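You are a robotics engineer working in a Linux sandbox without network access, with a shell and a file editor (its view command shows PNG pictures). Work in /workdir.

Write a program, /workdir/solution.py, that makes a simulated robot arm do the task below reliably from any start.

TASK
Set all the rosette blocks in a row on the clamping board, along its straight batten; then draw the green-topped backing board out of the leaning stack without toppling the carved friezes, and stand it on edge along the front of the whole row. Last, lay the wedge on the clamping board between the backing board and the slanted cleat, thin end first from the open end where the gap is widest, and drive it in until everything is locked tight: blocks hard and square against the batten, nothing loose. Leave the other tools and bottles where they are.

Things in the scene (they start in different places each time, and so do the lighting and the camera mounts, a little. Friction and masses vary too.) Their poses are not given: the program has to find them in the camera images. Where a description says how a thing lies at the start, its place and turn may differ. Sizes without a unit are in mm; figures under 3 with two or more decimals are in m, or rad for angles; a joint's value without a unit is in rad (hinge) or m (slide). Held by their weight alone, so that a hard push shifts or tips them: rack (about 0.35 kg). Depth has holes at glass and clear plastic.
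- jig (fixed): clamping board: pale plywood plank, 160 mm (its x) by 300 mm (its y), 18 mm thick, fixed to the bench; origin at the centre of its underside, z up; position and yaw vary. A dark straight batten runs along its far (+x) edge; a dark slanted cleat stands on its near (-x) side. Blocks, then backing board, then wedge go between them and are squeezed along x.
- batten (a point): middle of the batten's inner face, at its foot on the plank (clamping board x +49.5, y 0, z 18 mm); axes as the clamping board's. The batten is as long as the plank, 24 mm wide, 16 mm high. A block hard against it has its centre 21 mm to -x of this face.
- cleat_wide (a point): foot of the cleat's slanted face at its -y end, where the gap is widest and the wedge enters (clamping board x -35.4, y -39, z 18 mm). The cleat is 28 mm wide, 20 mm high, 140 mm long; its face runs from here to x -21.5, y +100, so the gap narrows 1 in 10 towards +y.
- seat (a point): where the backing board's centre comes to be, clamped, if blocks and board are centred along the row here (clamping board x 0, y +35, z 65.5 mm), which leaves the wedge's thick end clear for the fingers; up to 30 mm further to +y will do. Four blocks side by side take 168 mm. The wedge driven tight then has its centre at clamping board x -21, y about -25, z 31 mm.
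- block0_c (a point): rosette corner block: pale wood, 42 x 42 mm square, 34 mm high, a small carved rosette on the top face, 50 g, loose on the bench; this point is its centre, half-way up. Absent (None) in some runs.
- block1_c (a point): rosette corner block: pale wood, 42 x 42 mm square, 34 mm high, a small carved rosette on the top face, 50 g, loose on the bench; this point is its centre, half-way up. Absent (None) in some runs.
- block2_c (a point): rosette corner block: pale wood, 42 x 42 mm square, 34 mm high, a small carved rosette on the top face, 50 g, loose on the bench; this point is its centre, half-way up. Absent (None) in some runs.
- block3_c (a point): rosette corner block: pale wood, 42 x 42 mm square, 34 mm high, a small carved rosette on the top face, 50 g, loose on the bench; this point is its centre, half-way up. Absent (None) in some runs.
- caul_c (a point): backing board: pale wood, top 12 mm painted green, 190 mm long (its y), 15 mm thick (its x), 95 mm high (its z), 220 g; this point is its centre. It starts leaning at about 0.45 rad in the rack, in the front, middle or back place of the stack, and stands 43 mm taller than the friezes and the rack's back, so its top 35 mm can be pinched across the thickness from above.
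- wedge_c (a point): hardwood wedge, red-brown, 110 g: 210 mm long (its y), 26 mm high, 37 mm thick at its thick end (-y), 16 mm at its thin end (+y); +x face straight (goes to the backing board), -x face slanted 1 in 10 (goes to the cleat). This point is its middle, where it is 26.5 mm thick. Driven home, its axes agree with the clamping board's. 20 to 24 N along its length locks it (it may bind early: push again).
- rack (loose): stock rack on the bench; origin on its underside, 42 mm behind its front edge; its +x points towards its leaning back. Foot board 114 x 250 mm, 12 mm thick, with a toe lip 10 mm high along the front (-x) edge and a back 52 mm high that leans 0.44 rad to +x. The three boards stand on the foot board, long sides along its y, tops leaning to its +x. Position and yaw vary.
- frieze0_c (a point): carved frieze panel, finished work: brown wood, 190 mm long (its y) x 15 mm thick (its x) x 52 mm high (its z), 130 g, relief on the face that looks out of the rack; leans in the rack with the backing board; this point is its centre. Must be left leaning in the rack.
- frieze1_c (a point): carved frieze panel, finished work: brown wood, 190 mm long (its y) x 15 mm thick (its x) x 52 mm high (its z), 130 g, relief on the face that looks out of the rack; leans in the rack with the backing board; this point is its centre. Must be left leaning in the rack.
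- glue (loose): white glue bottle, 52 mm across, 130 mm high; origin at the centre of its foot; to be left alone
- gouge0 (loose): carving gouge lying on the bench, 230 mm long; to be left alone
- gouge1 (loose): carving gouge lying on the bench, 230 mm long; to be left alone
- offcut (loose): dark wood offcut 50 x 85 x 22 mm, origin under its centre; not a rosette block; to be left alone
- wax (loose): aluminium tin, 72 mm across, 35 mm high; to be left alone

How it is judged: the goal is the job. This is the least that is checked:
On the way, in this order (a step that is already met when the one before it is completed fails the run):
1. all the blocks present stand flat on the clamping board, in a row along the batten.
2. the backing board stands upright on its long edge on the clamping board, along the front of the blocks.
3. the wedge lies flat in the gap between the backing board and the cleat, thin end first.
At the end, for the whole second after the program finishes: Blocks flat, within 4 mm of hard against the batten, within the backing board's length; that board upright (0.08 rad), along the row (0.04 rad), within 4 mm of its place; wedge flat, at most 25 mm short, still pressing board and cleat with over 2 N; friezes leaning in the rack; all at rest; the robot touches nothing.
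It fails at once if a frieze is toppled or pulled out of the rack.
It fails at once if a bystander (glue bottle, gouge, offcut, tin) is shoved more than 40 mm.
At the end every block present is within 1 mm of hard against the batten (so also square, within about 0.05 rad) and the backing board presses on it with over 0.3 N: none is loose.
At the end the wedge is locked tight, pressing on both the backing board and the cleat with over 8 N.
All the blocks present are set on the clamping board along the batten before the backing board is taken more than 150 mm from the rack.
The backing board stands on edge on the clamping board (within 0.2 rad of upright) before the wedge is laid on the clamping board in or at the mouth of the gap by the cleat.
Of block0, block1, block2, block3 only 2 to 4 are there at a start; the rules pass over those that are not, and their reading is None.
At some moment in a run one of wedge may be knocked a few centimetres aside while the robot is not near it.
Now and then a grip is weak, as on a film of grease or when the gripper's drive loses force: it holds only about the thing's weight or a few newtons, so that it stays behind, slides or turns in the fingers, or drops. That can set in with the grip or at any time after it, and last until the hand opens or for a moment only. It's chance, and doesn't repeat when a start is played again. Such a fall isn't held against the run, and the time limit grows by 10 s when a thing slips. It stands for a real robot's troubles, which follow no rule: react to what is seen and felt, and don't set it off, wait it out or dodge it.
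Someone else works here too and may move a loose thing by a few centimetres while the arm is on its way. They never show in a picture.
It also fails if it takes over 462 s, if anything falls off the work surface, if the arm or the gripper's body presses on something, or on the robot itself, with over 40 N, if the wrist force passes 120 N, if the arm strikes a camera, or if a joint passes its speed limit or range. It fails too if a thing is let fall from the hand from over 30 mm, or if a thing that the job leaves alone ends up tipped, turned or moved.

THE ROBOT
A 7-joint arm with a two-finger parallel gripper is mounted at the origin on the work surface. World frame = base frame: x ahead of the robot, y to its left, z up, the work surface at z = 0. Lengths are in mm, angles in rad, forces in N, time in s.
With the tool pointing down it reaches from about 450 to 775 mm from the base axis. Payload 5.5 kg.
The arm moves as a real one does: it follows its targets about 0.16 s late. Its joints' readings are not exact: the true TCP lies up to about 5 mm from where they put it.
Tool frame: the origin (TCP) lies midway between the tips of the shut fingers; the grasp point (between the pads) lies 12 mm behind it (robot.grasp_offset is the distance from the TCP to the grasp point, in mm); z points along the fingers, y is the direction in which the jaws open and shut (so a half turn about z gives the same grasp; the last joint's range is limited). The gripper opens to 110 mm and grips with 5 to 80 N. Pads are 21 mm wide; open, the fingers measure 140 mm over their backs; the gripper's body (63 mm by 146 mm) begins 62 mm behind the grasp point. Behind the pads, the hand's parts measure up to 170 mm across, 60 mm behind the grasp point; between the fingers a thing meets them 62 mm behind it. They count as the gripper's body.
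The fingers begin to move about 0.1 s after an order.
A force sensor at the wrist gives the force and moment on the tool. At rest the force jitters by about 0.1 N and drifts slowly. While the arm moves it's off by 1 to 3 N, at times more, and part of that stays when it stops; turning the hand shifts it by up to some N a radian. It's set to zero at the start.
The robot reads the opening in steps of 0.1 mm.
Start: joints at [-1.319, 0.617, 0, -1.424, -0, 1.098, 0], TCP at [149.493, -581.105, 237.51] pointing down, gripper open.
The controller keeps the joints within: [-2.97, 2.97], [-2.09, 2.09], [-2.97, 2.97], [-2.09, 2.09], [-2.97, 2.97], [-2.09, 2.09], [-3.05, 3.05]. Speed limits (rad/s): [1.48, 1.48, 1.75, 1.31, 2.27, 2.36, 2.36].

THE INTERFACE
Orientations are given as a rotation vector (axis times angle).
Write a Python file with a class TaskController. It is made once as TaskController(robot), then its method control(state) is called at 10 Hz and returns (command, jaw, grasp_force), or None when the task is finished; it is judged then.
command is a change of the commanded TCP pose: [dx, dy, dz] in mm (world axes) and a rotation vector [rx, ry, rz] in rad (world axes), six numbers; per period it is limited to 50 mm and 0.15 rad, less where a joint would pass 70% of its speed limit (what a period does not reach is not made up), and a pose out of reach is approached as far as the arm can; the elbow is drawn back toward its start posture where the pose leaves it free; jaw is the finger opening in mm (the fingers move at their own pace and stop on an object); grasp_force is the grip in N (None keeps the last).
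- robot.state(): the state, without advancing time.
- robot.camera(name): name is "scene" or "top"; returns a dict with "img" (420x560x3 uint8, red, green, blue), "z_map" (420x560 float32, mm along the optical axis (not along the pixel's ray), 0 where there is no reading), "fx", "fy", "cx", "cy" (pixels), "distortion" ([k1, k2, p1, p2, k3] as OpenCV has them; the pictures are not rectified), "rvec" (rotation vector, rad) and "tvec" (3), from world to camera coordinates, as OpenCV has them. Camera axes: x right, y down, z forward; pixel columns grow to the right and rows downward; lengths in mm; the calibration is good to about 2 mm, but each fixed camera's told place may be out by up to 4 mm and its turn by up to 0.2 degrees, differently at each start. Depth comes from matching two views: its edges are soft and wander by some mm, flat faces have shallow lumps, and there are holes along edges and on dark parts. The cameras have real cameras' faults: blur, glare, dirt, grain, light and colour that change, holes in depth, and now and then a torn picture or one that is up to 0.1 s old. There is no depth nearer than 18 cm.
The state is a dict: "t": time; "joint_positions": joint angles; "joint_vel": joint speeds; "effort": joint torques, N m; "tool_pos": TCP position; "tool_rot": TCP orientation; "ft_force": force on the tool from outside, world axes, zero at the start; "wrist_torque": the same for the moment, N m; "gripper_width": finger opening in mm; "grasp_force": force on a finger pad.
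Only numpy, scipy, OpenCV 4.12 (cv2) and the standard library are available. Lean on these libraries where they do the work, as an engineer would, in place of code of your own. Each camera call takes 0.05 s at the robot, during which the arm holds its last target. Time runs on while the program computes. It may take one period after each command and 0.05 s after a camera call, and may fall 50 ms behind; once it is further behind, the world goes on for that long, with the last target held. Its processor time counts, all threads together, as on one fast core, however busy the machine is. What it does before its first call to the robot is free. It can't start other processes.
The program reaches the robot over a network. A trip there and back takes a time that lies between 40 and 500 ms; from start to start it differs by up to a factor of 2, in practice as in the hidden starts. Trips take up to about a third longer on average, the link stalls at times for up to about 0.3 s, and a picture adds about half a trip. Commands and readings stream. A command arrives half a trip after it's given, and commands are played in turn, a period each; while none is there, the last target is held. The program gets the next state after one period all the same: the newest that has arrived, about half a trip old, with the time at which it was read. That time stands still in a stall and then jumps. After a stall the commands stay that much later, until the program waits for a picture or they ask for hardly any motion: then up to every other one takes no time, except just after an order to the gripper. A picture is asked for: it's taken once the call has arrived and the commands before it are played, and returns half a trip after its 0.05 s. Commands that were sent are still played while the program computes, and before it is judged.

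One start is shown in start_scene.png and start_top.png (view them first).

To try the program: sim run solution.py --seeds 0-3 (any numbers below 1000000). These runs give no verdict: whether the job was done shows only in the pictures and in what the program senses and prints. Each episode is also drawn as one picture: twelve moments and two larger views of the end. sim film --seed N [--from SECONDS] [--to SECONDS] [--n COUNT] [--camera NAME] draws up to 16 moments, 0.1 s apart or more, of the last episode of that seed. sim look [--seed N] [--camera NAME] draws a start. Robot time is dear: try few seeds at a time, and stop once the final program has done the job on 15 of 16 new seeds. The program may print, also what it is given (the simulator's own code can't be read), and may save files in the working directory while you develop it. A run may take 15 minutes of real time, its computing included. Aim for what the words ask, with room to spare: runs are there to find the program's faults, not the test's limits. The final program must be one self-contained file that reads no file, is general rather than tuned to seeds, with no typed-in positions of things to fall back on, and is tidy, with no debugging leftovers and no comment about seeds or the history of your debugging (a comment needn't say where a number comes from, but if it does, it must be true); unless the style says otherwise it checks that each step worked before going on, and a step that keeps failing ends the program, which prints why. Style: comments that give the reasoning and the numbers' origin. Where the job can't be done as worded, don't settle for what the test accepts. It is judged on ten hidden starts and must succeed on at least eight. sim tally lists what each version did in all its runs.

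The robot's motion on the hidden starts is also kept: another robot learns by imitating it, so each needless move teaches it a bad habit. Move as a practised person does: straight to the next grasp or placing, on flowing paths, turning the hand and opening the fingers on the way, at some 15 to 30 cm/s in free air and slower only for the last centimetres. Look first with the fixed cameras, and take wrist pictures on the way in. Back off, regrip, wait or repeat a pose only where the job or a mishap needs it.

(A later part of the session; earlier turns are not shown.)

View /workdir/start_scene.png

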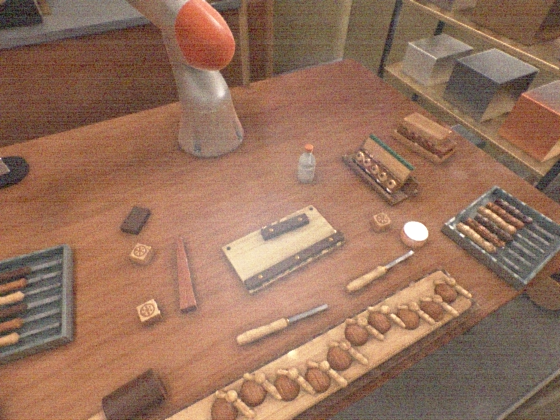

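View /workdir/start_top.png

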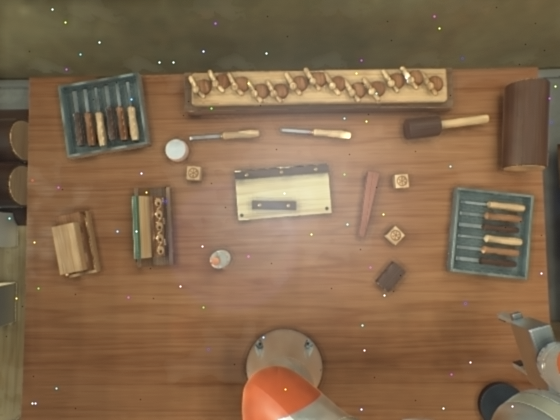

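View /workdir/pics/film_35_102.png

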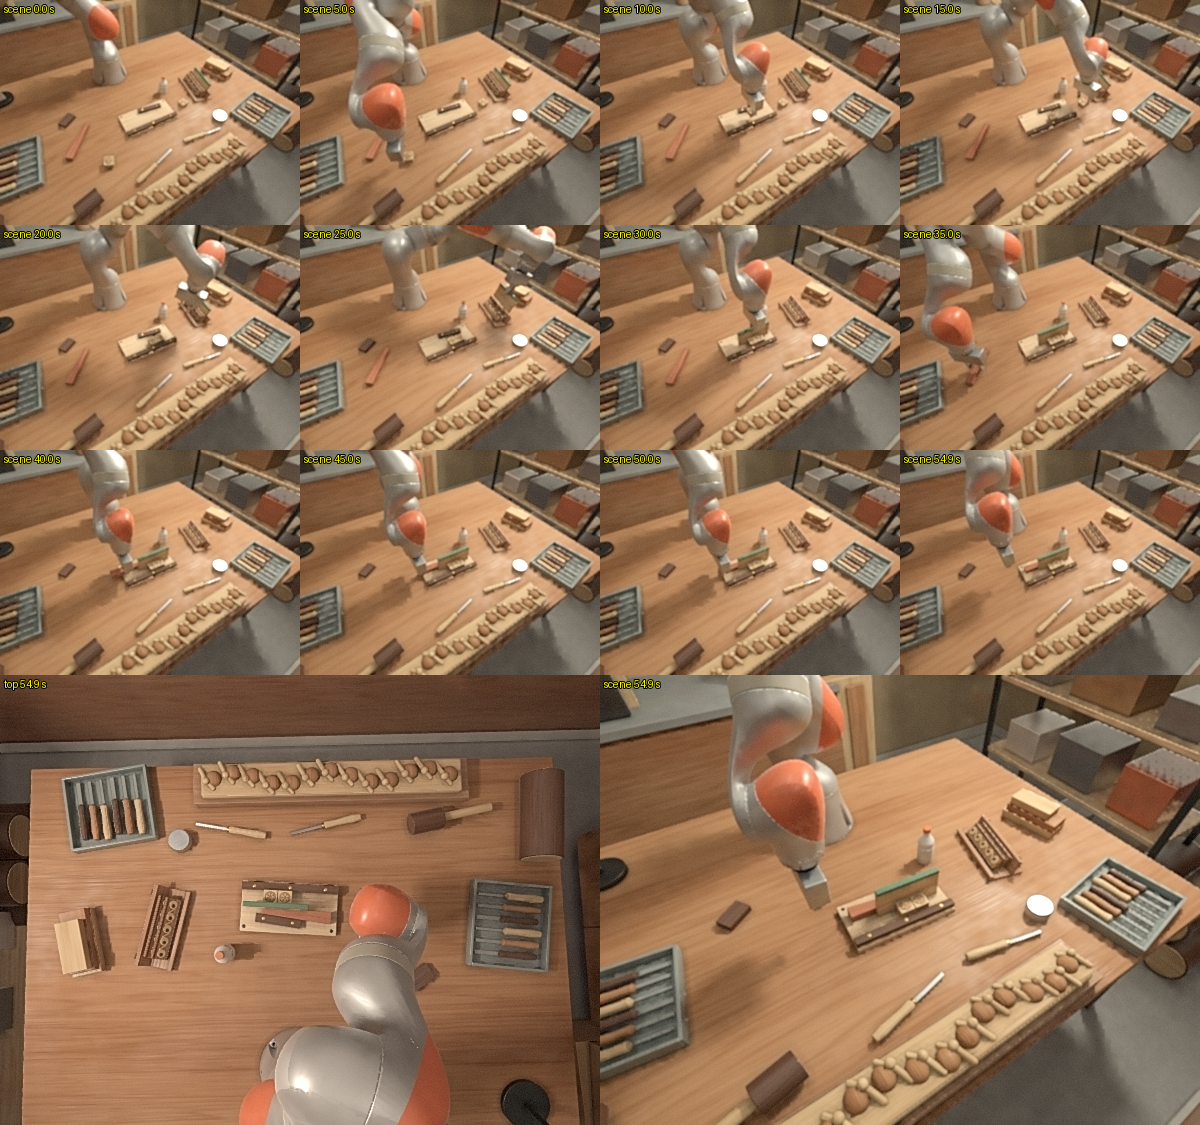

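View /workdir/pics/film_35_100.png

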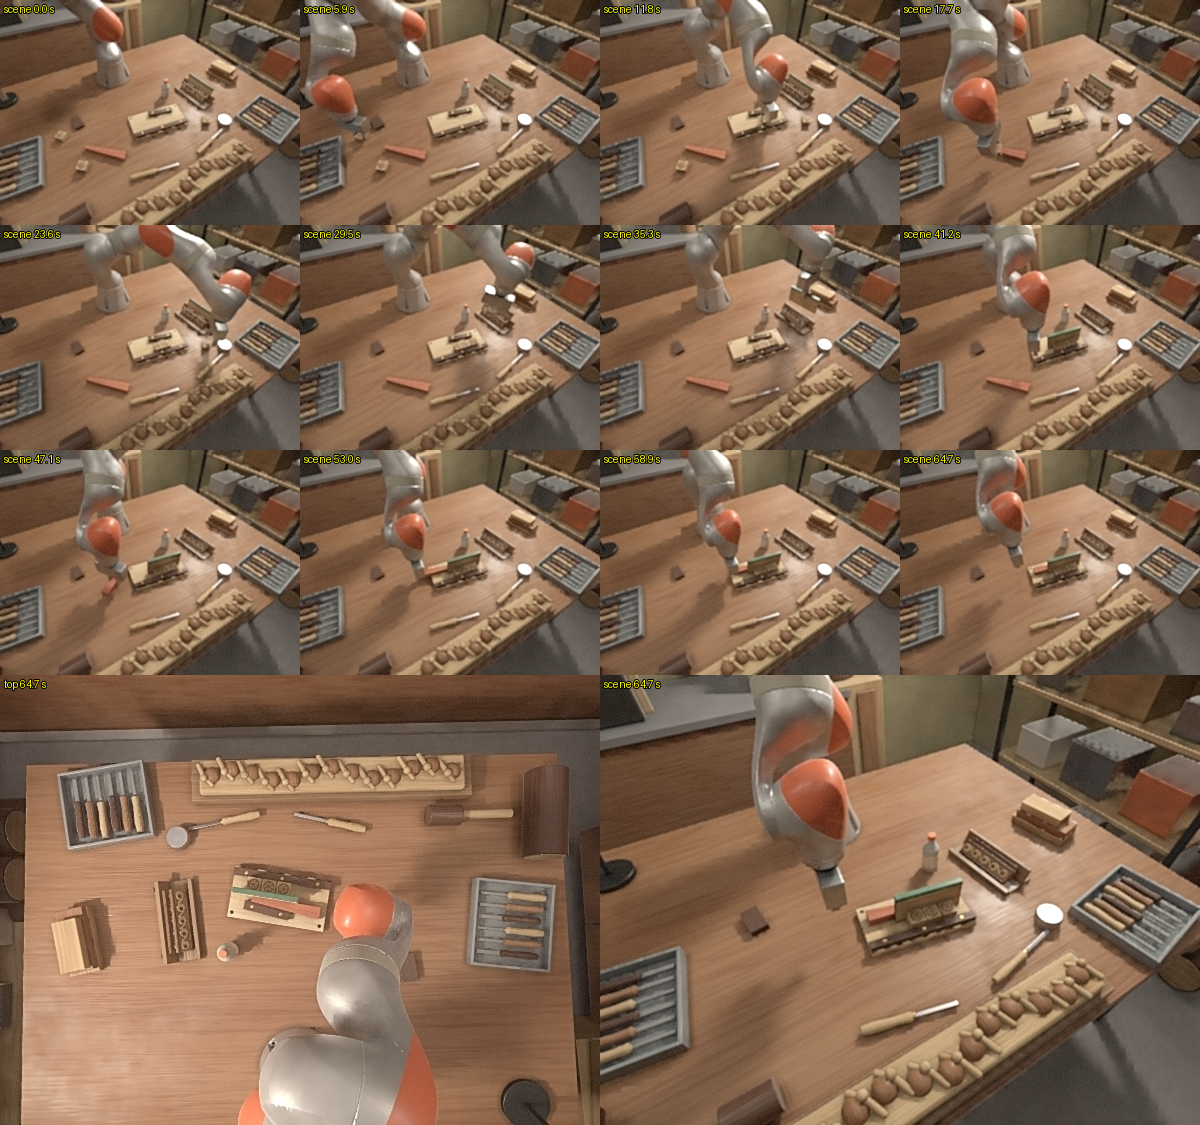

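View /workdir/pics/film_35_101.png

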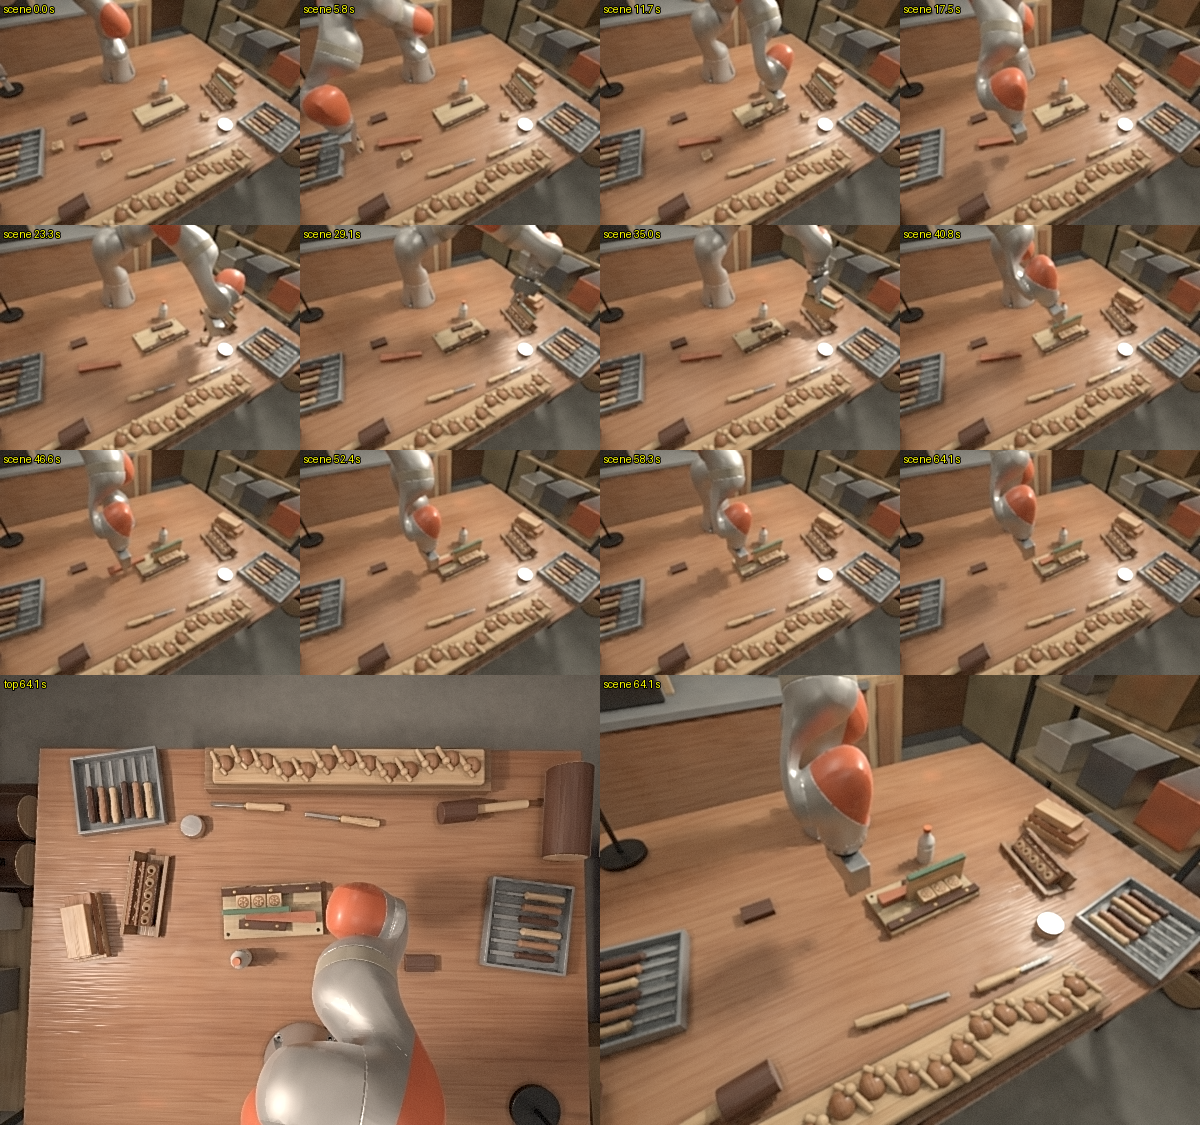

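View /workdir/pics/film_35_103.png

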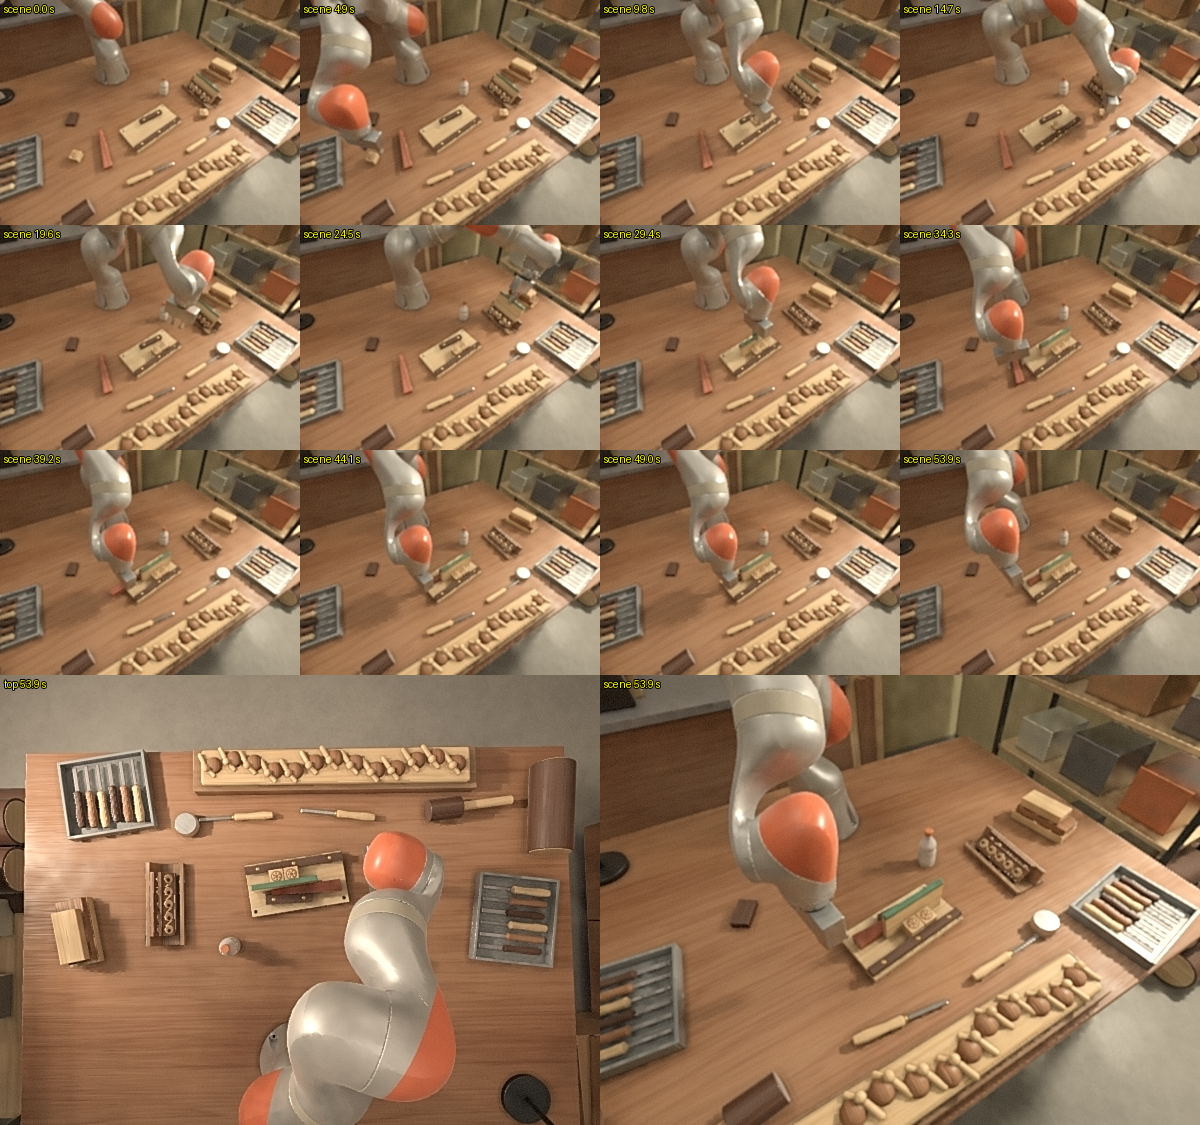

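```bash
cd /workdir && sim film --seed 102 --from 52.3 --to 54.9 --n 4 --camera scene
```

```bash
cd /workdir && sim run solution.py --seeds 104-107
```

```text
picture: /workdir/pics/part_2_102.png
```

```text
seed 104: ran (60.93 s, 1.56 s of it while the program computed)
  peaks (forces smoothed over 0.04 s; joint_speed as a share of its limit): {'wrist_N': 37.34, 'joint_speed': 0.54}; upsets: ['wedge knocked at 25.9 s']
  printed:
    6.9 s, set block: the load slipped out of the fingers
    2 blocks are clamped; the wedge is 0.7 mm from its nominal place.
seed 105: ran (56.93 s, 1.26 s of it while the program computed)
  peaks (forces smoothed over 0.04 s; joint_speed as a share of its limit): {'wrist_N': 32.71, 'joint_speed': 0.48}; upsets: ['block0 was moved 29 mm at 2.8 s', 'wedge knocked at 54.7 s']
  printed:
    2 blocks are clamped; the wedge is 1.0 mm from its nominal place.
seed 106: ran (54.78 s, 1.01 s of it while the program computed)
  peaks (forces smoothed over 0.04 s; joint_speed as a share of its limit): {'wrist_N': 34.43, 'joint_speed': 0.47}; upsets: ['wedge knocked at 52.6 s']
  printed:
    2 blocks are clamped; the wedge is 0.7 mm from its nominal place.
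seed 107: ran (61.6 s, 1.29 s of it while the program computed)
  peaks (forces smoothed over 0.04 s; joint_speed as a share of its limit): {'wrist_N': 35.44, 'joint_speed': 0.51}; upsets: ['wedge knocked at 16.4 s']
  printed:
    16.3 s, set block: the load slipped out of the fingers
    2 blocks are clamped; the wedge is 0.8 mm from its nominal place.
seed 104 drawn, picture: /workdir/pics/film_39_104.png
seed 105 drawn, picture: /workdir/pics/film_39_105.png
seed 106 drawn, picture: /workdir/pics/film_39_106.png
seed 107 drawn, picture: /workdir/pics/film_39_107.png
4 run
```

View /workdir/pics/part_2_102.png

View /workdir/pics/film_39_104.png

View /workdir/pics/film_39_105.png

View /workdir/pics/film_39_106.png

View /workdir/pics/film_39_107.png

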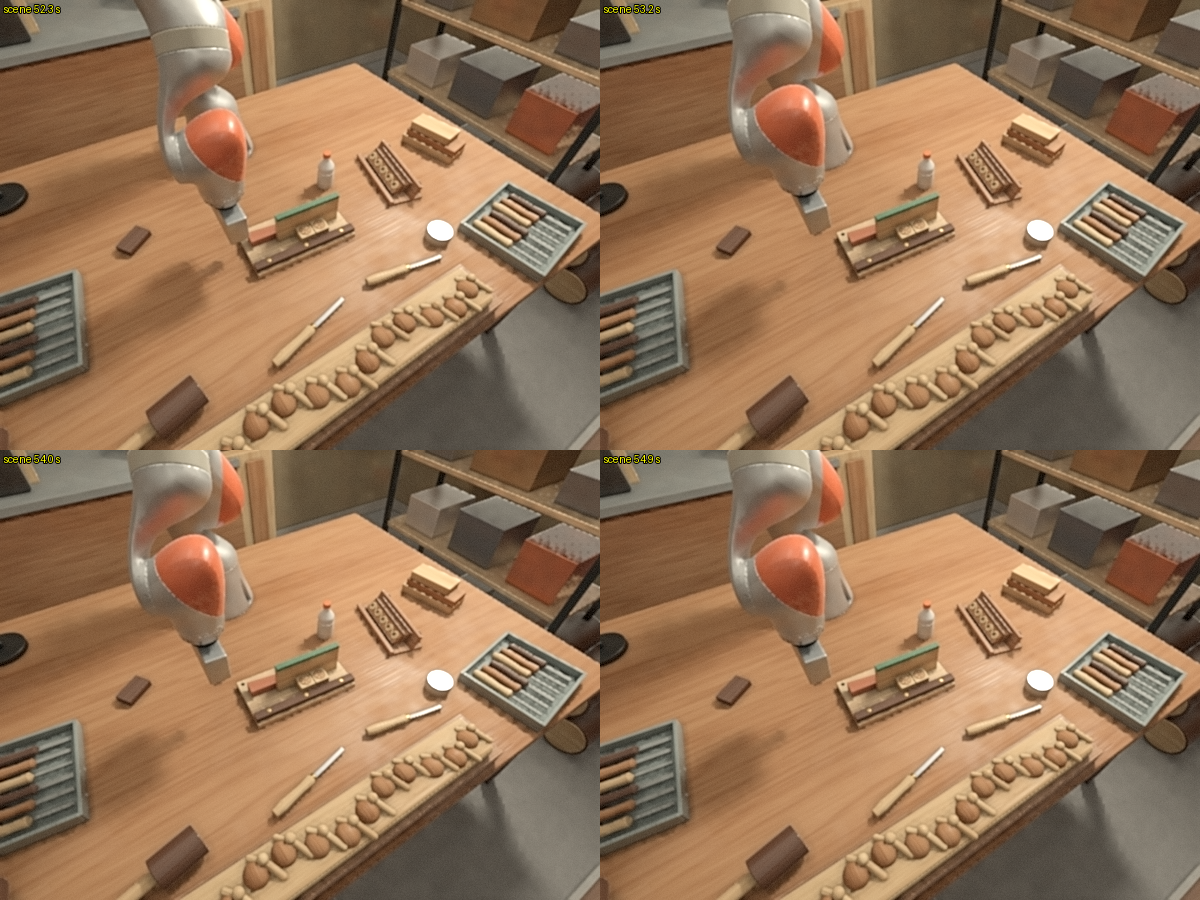

